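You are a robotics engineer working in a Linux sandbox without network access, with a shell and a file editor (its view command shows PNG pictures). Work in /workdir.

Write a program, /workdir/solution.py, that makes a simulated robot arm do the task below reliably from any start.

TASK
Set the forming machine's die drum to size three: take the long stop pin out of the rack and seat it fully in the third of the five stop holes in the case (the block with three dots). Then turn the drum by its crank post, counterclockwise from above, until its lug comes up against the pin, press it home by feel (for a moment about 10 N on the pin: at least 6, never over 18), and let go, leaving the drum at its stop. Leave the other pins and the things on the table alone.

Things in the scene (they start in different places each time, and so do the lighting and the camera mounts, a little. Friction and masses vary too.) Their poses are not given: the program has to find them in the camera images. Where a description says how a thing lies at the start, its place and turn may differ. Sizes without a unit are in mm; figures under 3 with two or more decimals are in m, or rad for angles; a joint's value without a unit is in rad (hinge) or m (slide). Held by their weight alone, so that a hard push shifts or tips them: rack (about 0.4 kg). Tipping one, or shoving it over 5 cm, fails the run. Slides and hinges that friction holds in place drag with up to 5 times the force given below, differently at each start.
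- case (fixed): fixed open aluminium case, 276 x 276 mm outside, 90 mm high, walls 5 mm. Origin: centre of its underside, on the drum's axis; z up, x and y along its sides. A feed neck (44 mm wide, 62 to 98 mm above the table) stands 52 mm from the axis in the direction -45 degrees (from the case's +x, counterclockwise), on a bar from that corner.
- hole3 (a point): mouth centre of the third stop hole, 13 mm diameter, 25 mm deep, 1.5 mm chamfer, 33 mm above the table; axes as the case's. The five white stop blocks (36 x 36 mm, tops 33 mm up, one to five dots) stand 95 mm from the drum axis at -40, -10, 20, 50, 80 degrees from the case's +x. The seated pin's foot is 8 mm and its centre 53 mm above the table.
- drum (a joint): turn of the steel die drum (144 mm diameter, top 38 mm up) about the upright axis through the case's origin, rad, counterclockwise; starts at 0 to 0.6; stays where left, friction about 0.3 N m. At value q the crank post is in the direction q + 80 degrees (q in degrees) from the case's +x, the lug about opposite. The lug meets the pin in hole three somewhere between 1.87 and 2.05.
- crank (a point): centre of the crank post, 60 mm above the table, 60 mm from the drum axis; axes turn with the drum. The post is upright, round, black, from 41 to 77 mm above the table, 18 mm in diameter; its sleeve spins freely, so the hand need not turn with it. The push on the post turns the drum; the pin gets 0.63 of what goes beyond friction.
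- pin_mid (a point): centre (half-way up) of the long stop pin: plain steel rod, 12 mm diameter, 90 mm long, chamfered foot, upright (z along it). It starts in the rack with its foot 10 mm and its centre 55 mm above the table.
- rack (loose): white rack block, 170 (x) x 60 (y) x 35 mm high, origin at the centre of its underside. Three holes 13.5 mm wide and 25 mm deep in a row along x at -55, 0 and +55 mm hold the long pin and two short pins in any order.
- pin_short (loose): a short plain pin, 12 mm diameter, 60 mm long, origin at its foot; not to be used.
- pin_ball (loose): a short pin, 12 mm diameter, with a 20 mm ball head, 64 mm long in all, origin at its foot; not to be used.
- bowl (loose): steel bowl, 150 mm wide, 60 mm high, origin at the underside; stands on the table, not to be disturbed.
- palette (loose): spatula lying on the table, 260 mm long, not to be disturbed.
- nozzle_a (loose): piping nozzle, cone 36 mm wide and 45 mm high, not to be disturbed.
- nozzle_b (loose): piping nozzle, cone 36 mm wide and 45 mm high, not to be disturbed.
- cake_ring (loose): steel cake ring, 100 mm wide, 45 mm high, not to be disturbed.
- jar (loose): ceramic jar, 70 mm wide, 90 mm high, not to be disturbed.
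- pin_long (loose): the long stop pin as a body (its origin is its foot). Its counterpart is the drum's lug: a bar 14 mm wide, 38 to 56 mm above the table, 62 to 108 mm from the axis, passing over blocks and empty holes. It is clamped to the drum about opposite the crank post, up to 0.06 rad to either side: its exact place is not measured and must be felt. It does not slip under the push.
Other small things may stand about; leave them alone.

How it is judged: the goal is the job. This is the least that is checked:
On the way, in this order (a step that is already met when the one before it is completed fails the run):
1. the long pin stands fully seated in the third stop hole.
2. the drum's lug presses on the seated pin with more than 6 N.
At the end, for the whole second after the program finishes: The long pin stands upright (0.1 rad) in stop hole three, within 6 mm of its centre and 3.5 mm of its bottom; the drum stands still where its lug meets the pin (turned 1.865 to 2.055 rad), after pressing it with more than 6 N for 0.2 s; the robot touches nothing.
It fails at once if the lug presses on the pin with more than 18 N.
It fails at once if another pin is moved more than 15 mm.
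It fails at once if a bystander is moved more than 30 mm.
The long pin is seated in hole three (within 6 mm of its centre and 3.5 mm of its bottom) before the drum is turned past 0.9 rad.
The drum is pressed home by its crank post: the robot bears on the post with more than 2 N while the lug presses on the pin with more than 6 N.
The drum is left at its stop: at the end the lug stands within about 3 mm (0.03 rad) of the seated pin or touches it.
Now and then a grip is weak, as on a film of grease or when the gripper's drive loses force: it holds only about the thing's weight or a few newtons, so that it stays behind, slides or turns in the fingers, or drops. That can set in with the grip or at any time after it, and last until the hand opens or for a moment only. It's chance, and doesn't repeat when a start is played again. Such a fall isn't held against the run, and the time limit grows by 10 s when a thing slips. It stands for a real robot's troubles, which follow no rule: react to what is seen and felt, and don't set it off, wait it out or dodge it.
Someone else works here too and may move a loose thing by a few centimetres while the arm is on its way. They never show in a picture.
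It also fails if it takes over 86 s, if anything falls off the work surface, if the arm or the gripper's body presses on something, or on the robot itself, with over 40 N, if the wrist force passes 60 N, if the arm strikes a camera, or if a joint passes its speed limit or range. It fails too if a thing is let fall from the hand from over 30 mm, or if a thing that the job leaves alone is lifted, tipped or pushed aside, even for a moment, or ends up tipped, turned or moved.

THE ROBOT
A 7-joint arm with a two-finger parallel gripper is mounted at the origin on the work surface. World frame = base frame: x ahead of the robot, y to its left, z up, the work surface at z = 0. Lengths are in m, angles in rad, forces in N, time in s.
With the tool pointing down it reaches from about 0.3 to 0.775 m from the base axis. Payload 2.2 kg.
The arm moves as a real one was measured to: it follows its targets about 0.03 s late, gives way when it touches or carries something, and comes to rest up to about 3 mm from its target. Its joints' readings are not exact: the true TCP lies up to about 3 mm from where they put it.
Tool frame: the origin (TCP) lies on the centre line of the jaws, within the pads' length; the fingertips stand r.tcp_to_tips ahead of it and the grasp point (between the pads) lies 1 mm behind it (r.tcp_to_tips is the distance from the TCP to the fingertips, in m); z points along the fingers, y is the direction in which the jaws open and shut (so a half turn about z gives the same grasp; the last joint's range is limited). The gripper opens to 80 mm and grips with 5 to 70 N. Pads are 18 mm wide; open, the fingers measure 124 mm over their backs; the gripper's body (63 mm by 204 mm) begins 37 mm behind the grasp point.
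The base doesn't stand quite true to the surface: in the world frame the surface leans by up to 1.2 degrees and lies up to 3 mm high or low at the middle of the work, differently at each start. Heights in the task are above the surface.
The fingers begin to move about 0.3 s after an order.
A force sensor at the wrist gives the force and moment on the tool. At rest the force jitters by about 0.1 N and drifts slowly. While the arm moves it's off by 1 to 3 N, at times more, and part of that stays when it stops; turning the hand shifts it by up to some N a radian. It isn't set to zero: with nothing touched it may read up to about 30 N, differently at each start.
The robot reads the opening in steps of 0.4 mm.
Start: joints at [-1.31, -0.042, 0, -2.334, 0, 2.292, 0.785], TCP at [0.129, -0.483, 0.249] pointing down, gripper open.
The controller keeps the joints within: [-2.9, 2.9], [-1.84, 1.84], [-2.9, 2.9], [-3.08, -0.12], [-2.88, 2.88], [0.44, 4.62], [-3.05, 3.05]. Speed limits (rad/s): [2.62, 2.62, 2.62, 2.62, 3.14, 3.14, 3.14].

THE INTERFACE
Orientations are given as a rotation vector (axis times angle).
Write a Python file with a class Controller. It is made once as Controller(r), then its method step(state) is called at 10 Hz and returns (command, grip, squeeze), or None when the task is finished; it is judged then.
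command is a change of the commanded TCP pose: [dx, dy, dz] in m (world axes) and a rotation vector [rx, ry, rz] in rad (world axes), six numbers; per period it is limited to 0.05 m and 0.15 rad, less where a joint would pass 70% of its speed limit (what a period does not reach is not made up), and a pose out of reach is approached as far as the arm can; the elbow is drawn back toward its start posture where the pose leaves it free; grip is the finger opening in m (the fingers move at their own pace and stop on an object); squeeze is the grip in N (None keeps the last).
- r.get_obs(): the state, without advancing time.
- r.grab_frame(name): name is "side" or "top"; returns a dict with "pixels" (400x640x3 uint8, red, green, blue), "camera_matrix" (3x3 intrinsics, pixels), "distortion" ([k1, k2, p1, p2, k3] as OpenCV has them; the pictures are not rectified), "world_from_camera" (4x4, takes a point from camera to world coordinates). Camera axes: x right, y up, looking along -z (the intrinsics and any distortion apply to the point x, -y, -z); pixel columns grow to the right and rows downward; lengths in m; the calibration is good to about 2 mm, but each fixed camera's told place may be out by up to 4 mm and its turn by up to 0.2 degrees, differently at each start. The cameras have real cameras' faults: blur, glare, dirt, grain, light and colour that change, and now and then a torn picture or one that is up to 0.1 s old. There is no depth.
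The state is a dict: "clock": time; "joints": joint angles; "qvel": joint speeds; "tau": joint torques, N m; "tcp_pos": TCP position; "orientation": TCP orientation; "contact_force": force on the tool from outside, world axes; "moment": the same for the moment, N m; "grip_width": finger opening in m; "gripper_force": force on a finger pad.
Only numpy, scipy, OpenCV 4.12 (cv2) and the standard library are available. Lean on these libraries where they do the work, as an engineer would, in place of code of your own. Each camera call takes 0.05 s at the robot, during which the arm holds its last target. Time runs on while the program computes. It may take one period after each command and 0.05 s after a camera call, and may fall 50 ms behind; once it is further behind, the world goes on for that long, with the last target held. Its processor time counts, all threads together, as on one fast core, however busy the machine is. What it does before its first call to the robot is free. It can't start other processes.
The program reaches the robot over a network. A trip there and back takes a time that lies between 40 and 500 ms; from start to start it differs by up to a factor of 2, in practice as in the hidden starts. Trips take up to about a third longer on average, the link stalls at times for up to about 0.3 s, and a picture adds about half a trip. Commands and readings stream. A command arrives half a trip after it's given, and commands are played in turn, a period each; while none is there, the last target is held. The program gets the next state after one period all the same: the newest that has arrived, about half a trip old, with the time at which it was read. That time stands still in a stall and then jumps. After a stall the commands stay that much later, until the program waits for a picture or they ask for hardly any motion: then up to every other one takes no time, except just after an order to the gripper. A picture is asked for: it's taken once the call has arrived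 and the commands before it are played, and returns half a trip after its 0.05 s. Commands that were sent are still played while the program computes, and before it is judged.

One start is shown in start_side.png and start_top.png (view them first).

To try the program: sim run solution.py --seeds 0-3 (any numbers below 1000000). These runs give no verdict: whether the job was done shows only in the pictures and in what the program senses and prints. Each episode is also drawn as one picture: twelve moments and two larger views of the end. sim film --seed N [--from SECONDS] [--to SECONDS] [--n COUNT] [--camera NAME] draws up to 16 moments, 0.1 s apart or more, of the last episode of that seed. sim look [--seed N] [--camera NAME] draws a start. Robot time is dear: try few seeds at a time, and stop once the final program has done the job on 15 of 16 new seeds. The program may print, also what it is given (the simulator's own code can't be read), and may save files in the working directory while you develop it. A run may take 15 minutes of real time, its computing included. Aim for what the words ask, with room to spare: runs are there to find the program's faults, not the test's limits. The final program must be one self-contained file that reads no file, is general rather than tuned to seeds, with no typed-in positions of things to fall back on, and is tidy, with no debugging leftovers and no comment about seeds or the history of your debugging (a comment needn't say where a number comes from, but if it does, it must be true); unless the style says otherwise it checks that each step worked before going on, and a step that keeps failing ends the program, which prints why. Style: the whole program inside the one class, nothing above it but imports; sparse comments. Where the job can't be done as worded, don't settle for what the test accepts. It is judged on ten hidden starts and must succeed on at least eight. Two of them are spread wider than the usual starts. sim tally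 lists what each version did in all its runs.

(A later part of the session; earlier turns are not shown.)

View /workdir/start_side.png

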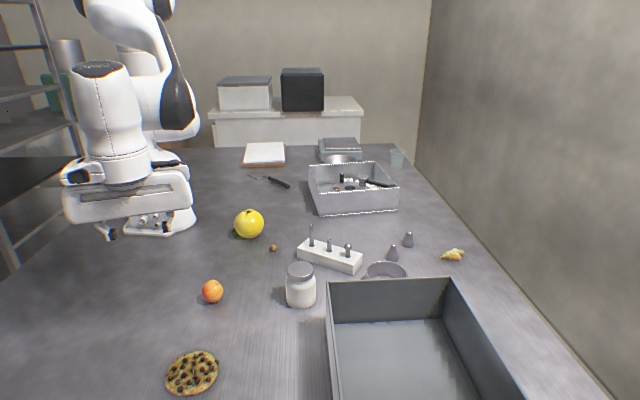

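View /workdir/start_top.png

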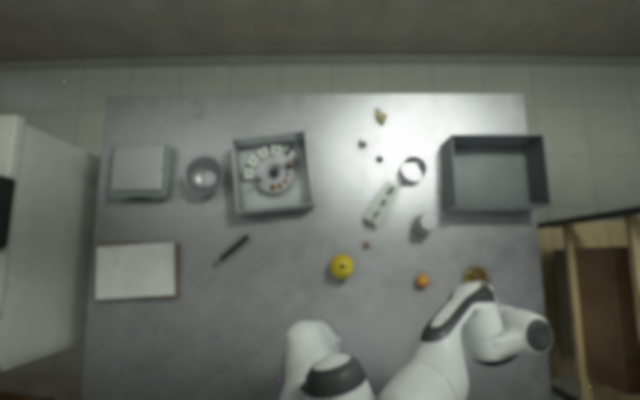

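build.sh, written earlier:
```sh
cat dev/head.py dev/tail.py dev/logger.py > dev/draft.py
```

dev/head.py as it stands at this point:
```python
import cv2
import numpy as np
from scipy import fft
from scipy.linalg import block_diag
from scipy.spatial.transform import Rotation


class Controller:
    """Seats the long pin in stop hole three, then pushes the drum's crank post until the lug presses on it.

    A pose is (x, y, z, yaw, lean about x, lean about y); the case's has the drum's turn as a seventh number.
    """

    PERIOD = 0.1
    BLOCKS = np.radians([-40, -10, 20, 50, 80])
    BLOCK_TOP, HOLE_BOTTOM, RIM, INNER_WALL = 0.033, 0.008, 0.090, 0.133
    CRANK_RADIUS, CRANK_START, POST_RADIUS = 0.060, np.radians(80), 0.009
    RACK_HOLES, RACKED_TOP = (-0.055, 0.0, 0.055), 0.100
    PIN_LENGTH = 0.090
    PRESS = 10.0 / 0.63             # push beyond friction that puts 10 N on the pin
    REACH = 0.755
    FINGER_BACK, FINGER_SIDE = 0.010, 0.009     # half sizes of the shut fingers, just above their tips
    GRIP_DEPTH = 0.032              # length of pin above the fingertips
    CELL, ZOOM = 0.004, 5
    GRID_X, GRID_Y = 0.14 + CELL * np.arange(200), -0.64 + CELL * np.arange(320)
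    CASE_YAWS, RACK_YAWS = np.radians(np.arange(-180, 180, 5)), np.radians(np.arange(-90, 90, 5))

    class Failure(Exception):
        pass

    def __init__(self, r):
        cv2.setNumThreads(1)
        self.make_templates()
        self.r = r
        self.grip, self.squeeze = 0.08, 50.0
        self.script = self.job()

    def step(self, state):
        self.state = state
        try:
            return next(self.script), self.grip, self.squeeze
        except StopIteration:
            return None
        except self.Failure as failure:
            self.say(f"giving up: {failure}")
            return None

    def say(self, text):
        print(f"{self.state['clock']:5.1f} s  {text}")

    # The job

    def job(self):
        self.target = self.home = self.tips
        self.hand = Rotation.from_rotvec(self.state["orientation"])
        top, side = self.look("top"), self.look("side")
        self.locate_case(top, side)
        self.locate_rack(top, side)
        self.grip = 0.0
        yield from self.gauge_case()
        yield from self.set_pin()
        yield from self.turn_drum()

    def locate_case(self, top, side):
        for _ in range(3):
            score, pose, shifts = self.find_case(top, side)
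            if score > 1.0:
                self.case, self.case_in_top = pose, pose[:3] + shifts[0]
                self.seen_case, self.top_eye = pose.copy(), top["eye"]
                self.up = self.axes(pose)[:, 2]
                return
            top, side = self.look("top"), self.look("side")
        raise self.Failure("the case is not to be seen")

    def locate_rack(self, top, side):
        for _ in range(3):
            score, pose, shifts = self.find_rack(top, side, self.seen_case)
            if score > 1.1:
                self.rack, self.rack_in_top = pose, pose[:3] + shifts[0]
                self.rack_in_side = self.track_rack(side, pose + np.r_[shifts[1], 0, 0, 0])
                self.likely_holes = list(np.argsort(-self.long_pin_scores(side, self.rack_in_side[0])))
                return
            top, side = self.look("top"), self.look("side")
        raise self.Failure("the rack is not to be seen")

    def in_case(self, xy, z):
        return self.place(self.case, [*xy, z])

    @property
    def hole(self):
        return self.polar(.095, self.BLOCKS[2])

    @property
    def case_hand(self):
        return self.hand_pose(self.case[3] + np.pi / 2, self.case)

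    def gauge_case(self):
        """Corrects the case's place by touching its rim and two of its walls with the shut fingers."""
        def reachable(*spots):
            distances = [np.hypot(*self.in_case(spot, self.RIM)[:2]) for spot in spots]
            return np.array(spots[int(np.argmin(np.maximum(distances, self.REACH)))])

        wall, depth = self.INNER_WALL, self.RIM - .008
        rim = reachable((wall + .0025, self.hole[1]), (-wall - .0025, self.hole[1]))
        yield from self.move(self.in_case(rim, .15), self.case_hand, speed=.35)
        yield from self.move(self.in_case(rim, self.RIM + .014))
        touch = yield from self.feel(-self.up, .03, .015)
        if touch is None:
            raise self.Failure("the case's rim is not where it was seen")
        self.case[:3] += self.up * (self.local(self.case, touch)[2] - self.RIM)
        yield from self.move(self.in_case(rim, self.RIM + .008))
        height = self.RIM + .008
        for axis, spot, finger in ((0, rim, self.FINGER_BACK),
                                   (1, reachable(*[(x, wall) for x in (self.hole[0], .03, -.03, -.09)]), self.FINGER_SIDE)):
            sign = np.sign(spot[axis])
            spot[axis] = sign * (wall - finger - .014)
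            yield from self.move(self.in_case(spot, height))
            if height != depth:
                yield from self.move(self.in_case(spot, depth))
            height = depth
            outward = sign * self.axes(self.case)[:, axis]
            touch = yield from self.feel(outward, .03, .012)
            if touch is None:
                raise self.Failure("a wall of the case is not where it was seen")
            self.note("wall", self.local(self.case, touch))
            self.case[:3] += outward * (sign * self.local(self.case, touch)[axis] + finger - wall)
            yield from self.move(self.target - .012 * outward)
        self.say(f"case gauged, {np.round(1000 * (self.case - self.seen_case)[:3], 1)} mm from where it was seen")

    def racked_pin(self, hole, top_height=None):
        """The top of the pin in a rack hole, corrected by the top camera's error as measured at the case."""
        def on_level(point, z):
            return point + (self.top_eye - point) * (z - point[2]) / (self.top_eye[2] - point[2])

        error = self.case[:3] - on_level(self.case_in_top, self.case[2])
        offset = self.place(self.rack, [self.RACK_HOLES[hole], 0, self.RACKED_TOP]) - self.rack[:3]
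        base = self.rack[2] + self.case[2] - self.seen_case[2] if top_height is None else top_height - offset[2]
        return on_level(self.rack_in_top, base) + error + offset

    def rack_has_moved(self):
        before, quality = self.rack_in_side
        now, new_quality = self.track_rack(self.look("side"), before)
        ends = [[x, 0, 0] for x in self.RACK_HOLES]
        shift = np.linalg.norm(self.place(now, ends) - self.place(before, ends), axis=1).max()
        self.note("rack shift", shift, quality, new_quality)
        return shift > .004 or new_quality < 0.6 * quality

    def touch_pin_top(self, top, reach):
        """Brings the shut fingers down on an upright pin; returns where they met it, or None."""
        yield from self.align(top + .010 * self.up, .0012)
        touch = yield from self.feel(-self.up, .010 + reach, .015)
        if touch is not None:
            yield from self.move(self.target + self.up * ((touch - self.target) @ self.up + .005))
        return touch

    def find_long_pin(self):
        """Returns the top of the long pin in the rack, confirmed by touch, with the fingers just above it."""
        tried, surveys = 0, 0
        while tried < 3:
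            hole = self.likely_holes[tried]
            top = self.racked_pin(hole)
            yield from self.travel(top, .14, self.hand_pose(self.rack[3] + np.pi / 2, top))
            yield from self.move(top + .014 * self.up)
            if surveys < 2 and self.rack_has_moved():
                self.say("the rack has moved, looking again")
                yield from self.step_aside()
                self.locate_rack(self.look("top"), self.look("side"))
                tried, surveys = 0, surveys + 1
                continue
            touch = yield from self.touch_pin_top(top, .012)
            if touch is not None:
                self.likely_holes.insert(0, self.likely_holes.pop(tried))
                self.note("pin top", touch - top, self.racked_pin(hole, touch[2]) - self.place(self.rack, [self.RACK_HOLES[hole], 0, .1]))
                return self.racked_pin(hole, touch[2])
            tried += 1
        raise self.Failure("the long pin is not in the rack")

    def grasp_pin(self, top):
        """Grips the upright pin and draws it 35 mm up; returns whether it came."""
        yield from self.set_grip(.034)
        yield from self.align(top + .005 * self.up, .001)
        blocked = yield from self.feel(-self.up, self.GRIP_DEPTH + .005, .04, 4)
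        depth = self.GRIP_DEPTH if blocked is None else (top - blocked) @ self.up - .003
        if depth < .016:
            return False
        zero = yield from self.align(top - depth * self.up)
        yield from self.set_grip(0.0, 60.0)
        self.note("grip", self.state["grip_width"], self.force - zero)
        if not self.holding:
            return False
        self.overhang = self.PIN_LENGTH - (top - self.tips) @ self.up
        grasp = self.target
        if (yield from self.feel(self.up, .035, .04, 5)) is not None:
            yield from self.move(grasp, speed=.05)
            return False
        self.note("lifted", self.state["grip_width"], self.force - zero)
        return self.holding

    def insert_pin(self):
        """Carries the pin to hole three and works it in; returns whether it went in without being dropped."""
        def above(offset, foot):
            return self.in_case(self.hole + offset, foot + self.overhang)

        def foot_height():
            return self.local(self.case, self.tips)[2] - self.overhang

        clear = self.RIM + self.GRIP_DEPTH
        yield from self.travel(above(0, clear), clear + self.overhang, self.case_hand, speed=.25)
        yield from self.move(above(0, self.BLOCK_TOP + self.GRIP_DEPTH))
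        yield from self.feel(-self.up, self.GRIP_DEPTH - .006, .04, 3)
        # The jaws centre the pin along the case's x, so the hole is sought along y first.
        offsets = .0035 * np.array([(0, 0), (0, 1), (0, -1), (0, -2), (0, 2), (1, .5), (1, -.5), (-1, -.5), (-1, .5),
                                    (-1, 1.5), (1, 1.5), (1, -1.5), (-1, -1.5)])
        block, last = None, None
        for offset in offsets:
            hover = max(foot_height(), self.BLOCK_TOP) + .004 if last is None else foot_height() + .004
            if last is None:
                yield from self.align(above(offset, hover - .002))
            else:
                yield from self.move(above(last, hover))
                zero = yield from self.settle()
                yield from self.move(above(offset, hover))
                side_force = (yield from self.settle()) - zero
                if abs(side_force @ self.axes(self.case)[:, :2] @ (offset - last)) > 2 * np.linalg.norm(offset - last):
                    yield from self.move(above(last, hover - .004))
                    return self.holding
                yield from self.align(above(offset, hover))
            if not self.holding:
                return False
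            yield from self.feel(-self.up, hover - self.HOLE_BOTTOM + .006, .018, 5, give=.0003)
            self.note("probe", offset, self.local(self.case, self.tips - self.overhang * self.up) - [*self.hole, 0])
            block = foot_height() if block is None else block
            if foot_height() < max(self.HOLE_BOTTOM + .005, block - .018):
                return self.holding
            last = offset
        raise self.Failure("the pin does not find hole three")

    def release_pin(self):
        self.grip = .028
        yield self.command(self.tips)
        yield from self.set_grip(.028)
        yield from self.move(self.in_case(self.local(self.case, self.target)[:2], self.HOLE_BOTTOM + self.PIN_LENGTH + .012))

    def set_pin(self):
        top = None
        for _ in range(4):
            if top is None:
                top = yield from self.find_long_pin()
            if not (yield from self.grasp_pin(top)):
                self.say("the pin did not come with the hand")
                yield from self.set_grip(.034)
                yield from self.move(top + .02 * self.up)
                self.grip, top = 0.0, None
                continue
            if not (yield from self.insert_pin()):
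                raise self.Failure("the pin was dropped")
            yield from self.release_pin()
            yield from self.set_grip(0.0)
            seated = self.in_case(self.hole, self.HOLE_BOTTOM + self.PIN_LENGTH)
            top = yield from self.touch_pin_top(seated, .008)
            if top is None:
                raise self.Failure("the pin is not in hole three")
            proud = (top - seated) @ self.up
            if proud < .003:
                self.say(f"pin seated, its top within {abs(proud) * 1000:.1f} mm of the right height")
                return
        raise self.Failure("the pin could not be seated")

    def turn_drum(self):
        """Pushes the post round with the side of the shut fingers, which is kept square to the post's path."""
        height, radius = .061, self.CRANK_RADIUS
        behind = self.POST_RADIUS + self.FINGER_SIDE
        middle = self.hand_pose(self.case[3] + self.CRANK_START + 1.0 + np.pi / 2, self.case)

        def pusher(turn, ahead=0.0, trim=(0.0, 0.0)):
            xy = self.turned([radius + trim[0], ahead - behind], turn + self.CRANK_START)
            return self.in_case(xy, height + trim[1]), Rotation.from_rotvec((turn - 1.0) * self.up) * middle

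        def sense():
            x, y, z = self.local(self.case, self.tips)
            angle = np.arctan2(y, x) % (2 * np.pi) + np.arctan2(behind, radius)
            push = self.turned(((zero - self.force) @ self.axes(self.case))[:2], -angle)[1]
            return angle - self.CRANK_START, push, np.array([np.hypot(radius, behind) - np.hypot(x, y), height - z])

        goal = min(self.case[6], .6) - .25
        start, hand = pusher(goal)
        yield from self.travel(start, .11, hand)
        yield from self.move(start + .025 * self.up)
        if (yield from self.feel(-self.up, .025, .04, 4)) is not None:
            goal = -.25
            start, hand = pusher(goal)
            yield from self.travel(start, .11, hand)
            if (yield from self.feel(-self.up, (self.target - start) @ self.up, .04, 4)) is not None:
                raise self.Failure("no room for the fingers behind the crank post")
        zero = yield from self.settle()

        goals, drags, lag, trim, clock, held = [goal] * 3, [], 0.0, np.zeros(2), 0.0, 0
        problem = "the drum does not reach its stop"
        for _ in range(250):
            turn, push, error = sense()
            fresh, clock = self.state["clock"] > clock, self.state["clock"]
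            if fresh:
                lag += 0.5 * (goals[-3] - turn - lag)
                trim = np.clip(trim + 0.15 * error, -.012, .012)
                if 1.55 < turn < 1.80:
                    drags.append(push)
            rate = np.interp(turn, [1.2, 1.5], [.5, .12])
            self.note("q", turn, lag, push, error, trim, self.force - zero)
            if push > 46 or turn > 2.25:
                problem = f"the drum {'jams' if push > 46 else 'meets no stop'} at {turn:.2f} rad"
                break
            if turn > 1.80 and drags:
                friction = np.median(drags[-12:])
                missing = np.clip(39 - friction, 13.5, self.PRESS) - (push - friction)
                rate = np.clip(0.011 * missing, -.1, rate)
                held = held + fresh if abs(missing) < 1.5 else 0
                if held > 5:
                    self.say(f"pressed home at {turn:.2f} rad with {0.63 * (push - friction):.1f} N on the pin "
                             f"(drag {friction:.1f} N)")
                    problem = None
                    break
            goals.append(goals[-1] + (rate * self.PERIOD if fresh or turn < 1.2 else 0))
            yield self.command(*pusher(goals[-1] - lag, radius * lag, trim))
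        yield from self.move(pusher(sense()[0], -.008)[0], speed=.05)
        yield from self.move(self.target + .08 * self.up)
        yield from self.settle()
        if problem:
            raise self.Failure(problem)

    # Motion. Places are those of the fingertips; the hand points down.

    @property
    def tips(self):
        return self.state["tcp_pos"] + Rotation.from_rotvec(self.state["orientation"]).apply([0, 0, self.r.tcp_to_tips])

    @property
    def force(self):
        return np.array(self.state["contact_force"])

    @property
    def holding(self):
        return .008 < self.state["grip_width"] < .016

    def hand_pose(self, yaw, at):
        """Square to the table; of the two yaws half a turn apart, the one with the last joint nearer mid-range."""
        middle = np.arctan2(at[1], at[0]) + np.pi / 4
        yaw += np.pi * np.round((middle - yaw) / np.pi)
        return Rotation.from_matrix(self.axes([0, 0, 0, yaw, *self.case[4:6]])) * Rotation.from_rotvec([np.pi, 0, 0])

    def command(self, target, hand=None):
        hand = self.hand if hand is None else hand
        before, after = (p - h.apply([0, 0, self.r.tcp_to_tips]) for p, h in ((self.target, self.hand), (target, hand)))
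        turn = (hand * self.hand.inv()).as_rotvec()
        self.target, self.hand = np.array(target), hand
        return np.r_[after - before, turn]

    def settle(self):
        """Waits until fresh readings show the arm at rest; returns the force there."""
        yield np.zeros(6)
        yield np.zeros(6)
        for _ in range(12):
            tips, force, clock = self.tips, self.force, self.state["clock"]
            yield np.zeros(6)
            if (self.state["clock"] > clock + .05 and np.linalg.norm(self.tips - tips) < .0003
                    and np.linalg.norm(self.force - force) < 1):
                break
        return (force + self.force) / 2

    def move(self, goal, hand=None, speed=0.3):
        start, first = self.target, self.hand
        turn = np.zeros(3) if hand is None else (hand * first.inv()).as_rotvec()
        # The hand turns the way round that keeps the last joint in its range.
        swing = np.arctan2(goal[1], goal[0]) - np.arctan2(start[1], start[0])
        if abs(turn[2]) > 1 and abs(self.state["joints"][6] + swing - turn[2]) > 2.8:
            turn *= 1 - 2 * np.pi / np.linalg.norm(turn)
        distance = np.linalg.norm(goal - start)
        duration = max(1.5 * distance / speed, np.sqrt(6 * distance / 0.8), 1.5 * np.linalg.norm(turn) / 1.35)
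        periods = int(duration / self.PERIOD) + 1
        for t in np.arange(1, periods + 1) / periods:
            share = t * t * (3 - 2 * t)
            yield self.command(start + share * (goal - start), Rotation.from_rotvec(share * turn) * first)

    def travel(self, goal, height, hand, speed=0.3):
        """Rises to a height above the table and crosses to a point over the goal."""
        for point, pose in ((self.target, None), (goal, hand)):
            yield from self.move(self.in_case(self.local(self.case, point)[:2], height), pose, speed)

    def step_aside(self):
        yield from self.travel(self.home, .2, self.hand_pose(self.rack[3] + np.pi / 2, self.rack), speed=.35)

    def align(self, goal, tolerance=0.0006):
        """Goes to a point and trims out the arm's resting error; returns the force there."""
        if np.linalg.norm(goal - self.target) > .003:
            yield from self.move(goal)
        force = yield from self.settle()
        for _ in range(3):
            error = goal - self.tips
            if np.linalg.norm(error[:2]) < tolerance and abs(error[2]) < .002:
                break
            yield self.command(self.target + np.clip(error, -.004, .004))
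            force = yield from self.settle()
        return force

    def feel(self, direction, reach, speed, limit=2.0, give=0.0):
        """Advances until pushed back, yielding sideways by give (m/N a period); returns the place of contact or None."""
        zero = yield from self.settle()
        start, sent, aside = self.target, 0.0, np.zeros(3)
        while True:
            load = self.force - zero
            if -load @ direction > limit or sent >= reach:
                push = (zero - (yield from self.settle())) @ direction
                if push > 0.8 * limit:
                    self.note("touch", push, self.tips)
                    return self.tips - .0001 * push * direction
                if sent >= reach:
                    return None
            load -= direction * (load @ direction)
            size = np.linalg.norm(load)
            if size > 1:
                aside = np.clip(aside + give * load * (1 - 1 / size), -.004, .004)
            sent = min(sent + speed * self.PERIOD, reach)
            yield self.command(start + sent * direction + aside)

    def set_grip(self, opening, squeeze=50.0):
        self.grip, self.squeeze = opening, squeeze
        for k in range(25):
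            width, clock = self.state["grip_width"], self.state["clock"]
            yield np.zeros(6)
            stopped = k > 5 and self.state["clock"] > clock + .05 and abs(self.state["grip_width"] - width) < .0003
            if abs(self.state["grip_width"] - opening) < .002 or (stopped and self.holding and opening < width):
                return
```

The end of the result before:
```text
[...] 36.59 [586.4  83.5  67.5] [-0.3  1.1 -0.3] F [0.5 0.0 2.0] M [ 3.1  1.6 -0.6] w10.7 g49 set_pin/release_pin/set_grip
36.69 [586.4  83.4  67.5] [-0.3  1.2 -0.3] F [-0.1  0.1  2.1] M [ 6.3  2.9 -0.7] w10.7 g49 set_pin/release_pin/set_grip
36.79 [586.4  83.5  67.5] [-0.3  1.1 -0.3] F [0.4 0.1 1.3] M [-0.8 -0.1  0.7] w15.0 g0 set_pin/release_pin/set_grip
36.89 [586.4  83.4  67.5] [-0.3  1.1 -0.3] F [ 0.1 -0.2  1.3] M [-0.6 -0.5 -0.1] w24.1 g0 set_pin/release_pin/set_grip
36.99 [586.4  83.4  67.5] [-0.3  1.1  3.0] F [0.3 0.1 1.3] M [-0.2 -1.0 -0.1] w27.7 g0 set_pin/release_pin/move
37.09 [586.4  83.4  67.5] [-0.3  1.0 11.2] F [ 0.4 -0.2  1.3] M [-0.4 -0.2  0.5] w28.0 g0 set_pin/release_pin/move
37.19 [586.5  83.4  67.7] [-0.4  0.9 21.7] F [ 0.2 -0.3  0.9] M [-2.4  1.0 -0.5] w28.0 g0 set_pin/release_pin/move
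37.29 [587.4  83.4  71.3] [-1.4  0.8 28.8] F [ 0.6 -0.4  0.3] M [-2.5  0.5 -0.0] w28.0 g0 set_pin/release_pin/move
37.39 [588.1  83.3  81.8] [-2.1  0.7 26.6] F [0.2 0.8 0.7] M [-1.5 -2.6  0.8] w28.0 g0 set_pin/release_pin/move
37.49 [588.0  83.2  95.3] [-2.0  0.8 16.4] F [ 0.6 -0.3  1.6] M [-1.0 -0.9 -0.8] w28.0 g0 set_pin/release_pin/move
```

```bash
cd /workdir; cat > dev/cal_part.py <<'E'

_B2 = Controller
class Controller(_B2):
    def set_pin(self):
        ax = self.axes(self.case)
        for axis, along, depth in ((0, .03, .082), (1, .0, .082), (1, .0, .074)):
            got = []
            for off, sg in ((.133 - .02, 1), (.138 + .02, -1)):
                spot = np.array([off, along])[::1 - 2 * axis]
                yield from self.travel(self.in_case(spot, .1), .1, self.case_hand)
                yield from self.move(self.in_case(spot, depth))
                t = yield from self.feel(sg * ax[:, axis], .02, .012)
                got.append(self.local(self.case, self.tips)[axis])
                yield from self.move(self.target - .012 * sg * ax[:, axis])
            print(axis, depth, 'half size', (got[1] - got[0] - .005) / 2, 'wall', np.mean(got))
        yield from self.move(self.target + [0, 0, .05])
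    def turn_drum(self):
        yield from self.settle()
E
cat dev/draft.py dev/cal_part.py > dev/cal.py; sim run dev/cal.py --seeds 4
```

```text
seed 4: ran (39.9 s, 0.54 s of it while the program computed)
  peaks (forces smoothed over 0.04 s; joint_speed as a share of its limit): {'wrist_N': 10.38, 'joint_speed': 0.28}
  printed:
        10.9 wall [0.1207 0.0311 0.0826]
        14.5 wall [0.0889 0.1259 0.0825]
     14.8 s  case gauged, [-2.7  1.4 -0.3] mm from where it was seen
    0 0.082 half size 0.014280202161786376 wall 0.14039589674184766
    1 0.082 half size 0.008787152398061196 wall 0.13570236739490785
    1 0.074 half size 0.008988457373455482 wall 0.13568023494222714
    log 41758
seed 4 drawn, picture: /workdir/pics/film_24_4.png
1 run
```

```bash
cd /workdir; python3 - <<'E'
s=open('dev/head.py').read()
s=s.replace("FINGER_BACK, FINGER_SIDE = 0.010, 0.009     #","FINGER_BACK, FINGER_SIDE = 0.0142, 0.0089   #")
s=s.replace("return self.tips - .0001 * push * direction","return self.tips")
s=s.replace("""        self.target, self.hand = np.array(target), hand
""","""        self.target, self.hand, self.at_rest = np.array(target), hand, False
""")
s=s.replace("""        yield np.zeros(6)
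        yield np.zeros(6)
        for _ in range(12):""","""        if self.at_rest:
            return self.force
        yield np.zeros(6)
        yield np.zeros(6)
        for _ in range(12):""")
s=s.replace("""                break
        return (force + self.force) / 2""","""                break
        self.at_rest = True
        return (force + self.force) / 2""")
s=s.replace("spot[axis] = sign * (wall - finger - .014)","spot[axis] = sign * (wall - finger - .013)")
open('dev/head.py','w').write(s)
E
sh dev/build.sh; time sim run dev/draft.py --seeds 5-8 | grep -v -e ' wall ' -e drawn
```

```text
seed 5: ran (59.7 s, 0.5 s of it while the program computed)
  peaks (forces smoothed over 0.04 s; joint_speed as a share of its limit): {'wrist_N': 32.52, 'joint_speed': 0.42}
  printed:
     14.2 s  case gauged, [0.3 2.4 1.5] mm from where it was seen
        18.5 rack shift 0.0007 0.3839 0.3248
        21.4 pin top [ 0.0009 -0.0011 -0.0038] [-0.0006  0.0019 -0.0023]
        24.6 grip 0.0107 [-0.161  -0.1426 -0.9437]
        25.9 lifted 0.0107 [-0.1198 -0.0832 -0.602 ]
        34.9 probe [0. 0.] [ 0.0017 -0.0013  0.007 ]
     39.7 s  pin seated, its top within 0.7 mm of the right height
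     56.0 s  pressed home at 2.04 rad with 9.6 N on the pin (drag 12.6 N)
    log 04758
seed 6: ran (57.7 s, 0.59 s of it while the program computed)
  peaks (forces smoothed over 0.04 s; joint_speed as a share of its limit): {'wrist_N': 34.09, 'joint_speed': 0.43}
  printed:
     15.0 s  case gauged, [-0.1  3.2 -2.5] mm from where it was seen
        19.5 rack shift 0.0005 0.2106 0.201
        22.3 pin top [ 0.0008 -0.0013 -0.0023] [ 0.0003  0.0022 -0.0049]
        25.9 grip 0.0107 [ 0.2142 -0.612  -0.8556]
        27.2 lifted 0.0107 [-0.126  -0.2103 -0.8107]
        36.3 probe [0. 0.] [-0.0003 -0.0001  0.0077]
     40.8 s  pin seated, its top within 0.1 mm of the right height
     54.0 s  pressed home at 1.98 rad with 9.6 N on the pin (drag 14.9 N)
    log 39551
seed 7: ran (59.23 s, 0.57 s of it while the program computed)
  peaks (forces smoothed over 0.04 s; joint_speed as a share of its limit): {'wrist_N': 25.29, 'joint_speed': 0.41}
  printed:
     15.8 s  case gauged, [ 4.2  5.3 -1.7] mm from where it was seen
        19.7 rack shift 0.0006 0.4697 0.4624
        22.4 pin top [ 0.0009 -0.0011 -0.0037] [ 0.005   0.0058 -0.0054]
        26.0 grip 0.0107 [ 0.3283  0.2998 -0.0548]
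        27.3 lifted 0.0107 [ 0.1895  0.0875 -0.728 ]
        36.5 probe [0. 0.] [0.0005 0.0016 0.0069]
     40.9 s  pin seated, its top within 0.7 mm of the right height
     55.6 s  pressed home at 1.95 rad with 9.8 N on the pin (drag 6.8 N)
    log 28728
seed 8: ran (61.74 s, 0.72 s of it while the program computed)
  peaks (forces smoothed over 0.04 s; joint_speed as a share of its limit): {'wrist_N': 32.76, 'joint_speed': 0.4}
  printed:
     15.8 s  case gauged, [-0.8  4.  -0.8] mm from where it was seen
        19.5 rack shift 0.002 0.3674 0.4311
        22.0 pin top [ 0.0005 -0.001  -0.0011] [-0.002   0.0051 -0.0019]
        25.6 grip 0.0107 [0.0139 0.1384 1.2286]
        27.0 lifted 0.0107 [-0.3384 -0.0695 -1.6031]
        34.5 probe [0. 0.] [-0.0005 -0.0004  0.0321]
        38.5 probe [0.     0.0035] [-0.0008  0.0042  0.0073]
     43.2 s  pin seated, its top within 0.5 mm of the right height
     58.1 s  pressed home at 2.02 rad with 9.5 N on the pin (drag 20.2 N)
    log 09724
4 run

real	2m34.505s
user	0m0.040s
sys	0m0.045s
```

```bash
cd /workdir; python3 - <<'E'
s=open('dev/head.py').read()
s=s.replace("""        duration = max(1.5 * distance / speed, np.sqrt(6 * distance / 0.8), 1.5 * np.linalg.norm(turn) / 1.35)
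        periods = int(duration / self.PERIOD) + 1
        for t in np.arange(1, periods + 1) / periods:
            share = t * t * (3 - 2 * t)
""","""        cruise = max(distance / speed, np.linalg.norm(turn) / 1.3, np.sqrt(distance / 0.8), 0.01)
        ramp = max(distance / cruise / 0.8, np.linalg.norm(turn) / cruise / 4, 0.01)
        pace = np.convolve(*(np.ones(int(np.ceil(t / self.PERIOD))) for t in (cruise, ramp)))
        for share in np.cumsum(pace) / pace.sum():
""")
s=s.replace("[1.2, 1.5], [.5, .12]","[1.25, 1.55], [.5, .15]").replace("0.011 * missing","0.014 * missing").replace("if 1.55 < turn < 1.80","if 1.6 < turn < 1.80").replace("drags[-12:]","drags[-10:]")
open('dev/head.py','w').write(s)
E
sh dev/build.sh; time sim run dev/draft.py --seeds 9-16 | grep -v -e ' wall ' -e drawn -e printed
```

```text
seed 9: ran (51.05 s, 0.58 s of it while the program computed)
  peaks (forces smoothed over 0.04 s; joint_speed as a share of its limit): {'wrist_N': 32.17, 'joint_speed': 0.42}
     12.4 s  case gauged, [-6.5  2.1  2.6] mm from where it was seen
        15.8 rack shift 0.0006 0.3397 0.3344
        18.0 pin top [ 0.0007 -0.001  -0.0015] [-0.0034  0.0014  0.0011]
        21.2 grip 0.0107 [ 0.1189 -0.2362 -0.1412]
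        22.6 lifted 0.0107 [ 0.4383 -0.224  -1.3884]
        31.5 probe [0. 0.] [ 0.0017 -0.0002  0.0075]
     35.6 s  pin seated, its top within 0.1 mm of the right height
     47.8 s  pressed home at 2.07 rad with 9.4 N on the pin (drag 16.5 N)
    log 39161
seed 10: ran (59.44 s, 0.9 s of it while the program computed)
  peaks (forces smoothed over 0.04 s; joint_speed as a share of its limit): {'wrist_N': 30.24, 'joint_speed': 0.49}
     14.7 s  case gauged, [ 1.7  5.6 -5.8] mm from where it was seen
        17.7 rack shift 0.0003 0.5322 0.491
        19.7 pin top [ 0.0009 -0.0011  0.0002] [ 0.0012  0.0051 -0.0056]
        22.9 grip 0.0107 [-0.098  -0.0686  0.8435]
        24.2 lifted 0.0107 [ 0.1681  0.003  -0.6711]
        31.2 probe [0. 0.] [-0.0002 -0.0007  0.0312]
        34.2 probe [0.     0.0035] [0.     0.0038 0.0315]
        38.4 probe [ 0.     -0.0035] [ 0.0004 -0.0036  0.0067]
     43.0 s  pin seated, its top within 1.0 mm of the right height
     56.4 s  pressed home at 2.06 rad with 9.4 N on the pin (drag 13.3 N)
    log 55004
seed 11: ran (50.77 s, 0.88 s of it while the program computed)
  peaks (forces smoothed over 0.04 s; joint_speed as a share of its limit): {'wrist_N': 35.18, 'joint_speed': 0.43}
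     13.3 s  case gauged, [ 0.9  2.8 -1.9] mm from where it was seen
        16.1 rack shift 0.0014 0.3073 0.4041
        18.3 pin top [ 0.0008 -0.001  -0.0008] [-0.0011  0.0013 -0.0027]
        21.9 grip 0.0107 [-0.1929  0.0307 -0.2969]
        23.2 lifted 0.0115 [ 0.3517 -0.4158 -0.9063]
        31.2 probe [0. 0.] [ 0.0005 -0.0001  0.0037]
     35.5 s  pin seated, its top within 1.0 mm of the right height
     47.7 s  pressed home at 2.04 rad with 9.7 N on the pin (drag 17.8 N)
    log 59428
seed 12: ran (62.85 s, 0.67 s of it while the program computed)
  peaks (forces smoothed over 0.04 s; joint_speed as a share of its limit): {'wrist_N': 13.92, 'joint_speed': 0.37}
     13.6 s  case gauged, [ 2.6  1.1 -1.7] mm from where it was seen
        16.5 rack shift 0.0003 0.3513 0.3413
        18.6 pin top [ 0.0005 -0.0009  0.0023] [-0.0004  0.0034  0.0006]
        22.3 grip 0.0095 [-0.5675  0.2294  1.9889]
        23.6 lifted 0.0095 [ 0.2968 -0.2084 -0.8466]
        29.7 probe [0. 0.] [-0.      0.0001  0.0322]
        32.4 probe [0.     0.0035] [0.0006 0.0038 0.032 ]
        35.0 probe [ 0.     -0.0035] [-0.0001 -0.0038  0.0321]
        37.2 probe [ 0.    -0.007] [-0.0003 -0.0065  0.032 ]
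        39.7 probe [0.    0.007] [0.0002 0.0074 0.0319]
        42.8 probe [0.0035 0.0018] [0.0039 0.002  0.0322]
        45.1 probe [ 0.0035 -0.0018] [ 0.0033 -0.0014  0.0321]
        47.4 probe [-0.0035 -0.0018] [-0.0032 -0.0017  0.0321]
        50.3 probe [-0.0035  0.0018] [-0.0031  0.0023  0.032 ]
        53.2 probe [-0.0035  0.0052] [-0.0034  0.0057  0.0321]
        55.8 probe [0.0035 0.0052] [0.0038 0.0053 0.032 ]
        58.7 probe [ 0.0035 -0.0052] [ 0.0035 -0.0055  0.0319]
        61.4 probe [-0.0035 -0.0052] [-0.003  -0.0049  0.0319]
     61.4 s  giving up: the pin does not find hole three
    log 89551
seed 13: ran (53.37 s, 0.4 s of it while the program computed)
  peaks (forces smoothed over 0.04 s; joint_speed as a share of its limit): {'wrist_N': 27.35, 'joint_speed': 0.48}
     13.1 s  case gauged, [-0.4  3.   0.9] mm from where it was seen
        15.9 rack shift 0.0005 0.4655 0.4319
        18.6 pin top [ 0.0011 -0.0011 -0.0024] [-0.001   0.003  -0.0015]
        22.5 grip 0.0107 [ 0.6401 -0.0229 -0.1947]
        24.0 lifted 0.0107 [ 0.0933 -0.2834 -0.9537]
        30.6 probe [0. 0.] [-0.0002  0.0001  0.0318]
        34.5 probe [0.     0.0035] [-0.0001  0.0037  0.0073]
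     38.7 s  pin seated, its top within 0.4 mm of the right height
     50.3 s  pressed home at 1.96 rad with 9.4 N on the pin (drag 11.8 N)
    log 16722
seed 14: ran (48.38 s, 0.55 s of it while the program computed)
  peaks (forces smoothed over 0.04 s; joint_speed as a share of its limit): {'wrist_N': 25.98, 'joint_speed': 0.41}
     13.3 s  case gauged, [ 3.4 -0.1 -3.5] mm from where it was seen
        15.8 rack shift 0.0002 0.5692 0.4466
        18.0 pin top [ 0.001  -0.0012  0.0035] [ 0.0026  0.0015 -0.    ]
        21.7 grip 0.0107 [0.3597 0.157  0.0155]
        23.0 lifted 0.0107 [ 0.0123 -0.0674 -0.9889]
        30.2 probe [0. 0.] [0.0003 0.001  0.0074]
     34.2 s  pin seated, its top within 0.5 mm of the right height
     45.4 s  pressed home at 1.98 rad with 9.8 N on the pin (drag 9.1 N)
    log 97046
seed 15: ran (63.74 s, 0.66 s of it while the program computed)
  peaks (forces smoothed over 0.04 s; joint_speed as a share of its limit): {'wrist_N': 11.05, 'joint_speed': 0.34}
     14.2 s  case gauged, [ 0.4  2.2 -0.7] mm from where it was seen
        16.5 rack shift 0.0004 0.518 0.5062
        18.8 pin top [ 0.0006 -0.0008  0.0012] [-0.0029  0.0042  0.0005]
        22.5 grip 0.0103 [-0.2672  0.0223  1.3869]
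        23.8 lifted 0.0103 [ 0.0997 -0.0631 -1.1218]
        29.7 probe [0. 0.] [0.     0.0001 0.0316]
        32.3 probe [0.     0.0035] [0.0002 0.004  0.0316]
        35.4 probe [ 0.     -0.0035] [-0.     -0.0032  0.0315]
        38.1 probe [ 0.    -0.007] [-0.0003 -0.0069  0.0314]
        40.8 probe [0.    0.007] [-0.0005  0.007   0.0316]
        43.7 probe [0.0035 0.0018] [0.0035 0.0021 0.0316]
        46.4 probe [ 0.0035 -0.0018] [ 0.0033 -0.0017  0.0316]
        48.8 probe [-0.0035 -0.0018] [-0.0033 -0.0022  0.0317]
        51.5 probe [-0.0035  0.0018] [-0.0032  0.0022  0.0316]
        54.5 probe [-0.0035  0.0052] [-0.0033  0.0058  0.0314]
        57.1 probe [0.0035 0.0052] [0.0034 0.0052 0.0318]
        59.8 probe [ 0.0035 -0.0052] [ 0.0039 -0.0055  0.0315]
        62.3 probe [-0.0035 -0.0052] [-0.0031 -0.0056  0.0315]
     62.3 s  giving up: the pin does not find hole three
    log 04407
seed 16: ran (62.68 s, 0.53 s of it while the program computed)
  peaks (forces smoothed over 0.04 s; joint_speed as a share of its limit): {'wrist_N': 22.09, 'joint_speed': 0.43}
     13.9 s  case gauged, [ 2.5  8.  -1.4] mm from where it was seen
        16.3 rack shift 0.0002 0.6422 0.6442
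        19.3 pin top [ 0.0004  0.0002 -0.0005] [ 0.0007  0.0083 -0.0019]
        22.5 grip 0.0107 [ 0.1071  0.1166 -0.4192]
        23.8 lifted 0.0107 [-0.2138  0.2975 -0.8288]
        29.6 probe [0. 0.] [-0.0003  0.      0.0323]
        32.0 probe [0.     0.0035] [-0.      0.0039  0.0318]
        34.9 probe [ 0.     -0.0035] [-0.0006 -0.0035  0.0323]
        37.7 probe [ 0.    -0.007] [-0.0005 -0.0069  0.0322]
        42.0 probe [0.    0.007] [-0.0002  0.0069  0.0075]
     47.0 s  pin seated, its top within 0.2 mm of the right height
     59.7 s  pressed home at 2.06 rad with 9.3 N on the pin (drag 9.1 N)
    log 64072
8 run

real	5m3.219s
user	0m0.034s
sys	0m0.008s
```

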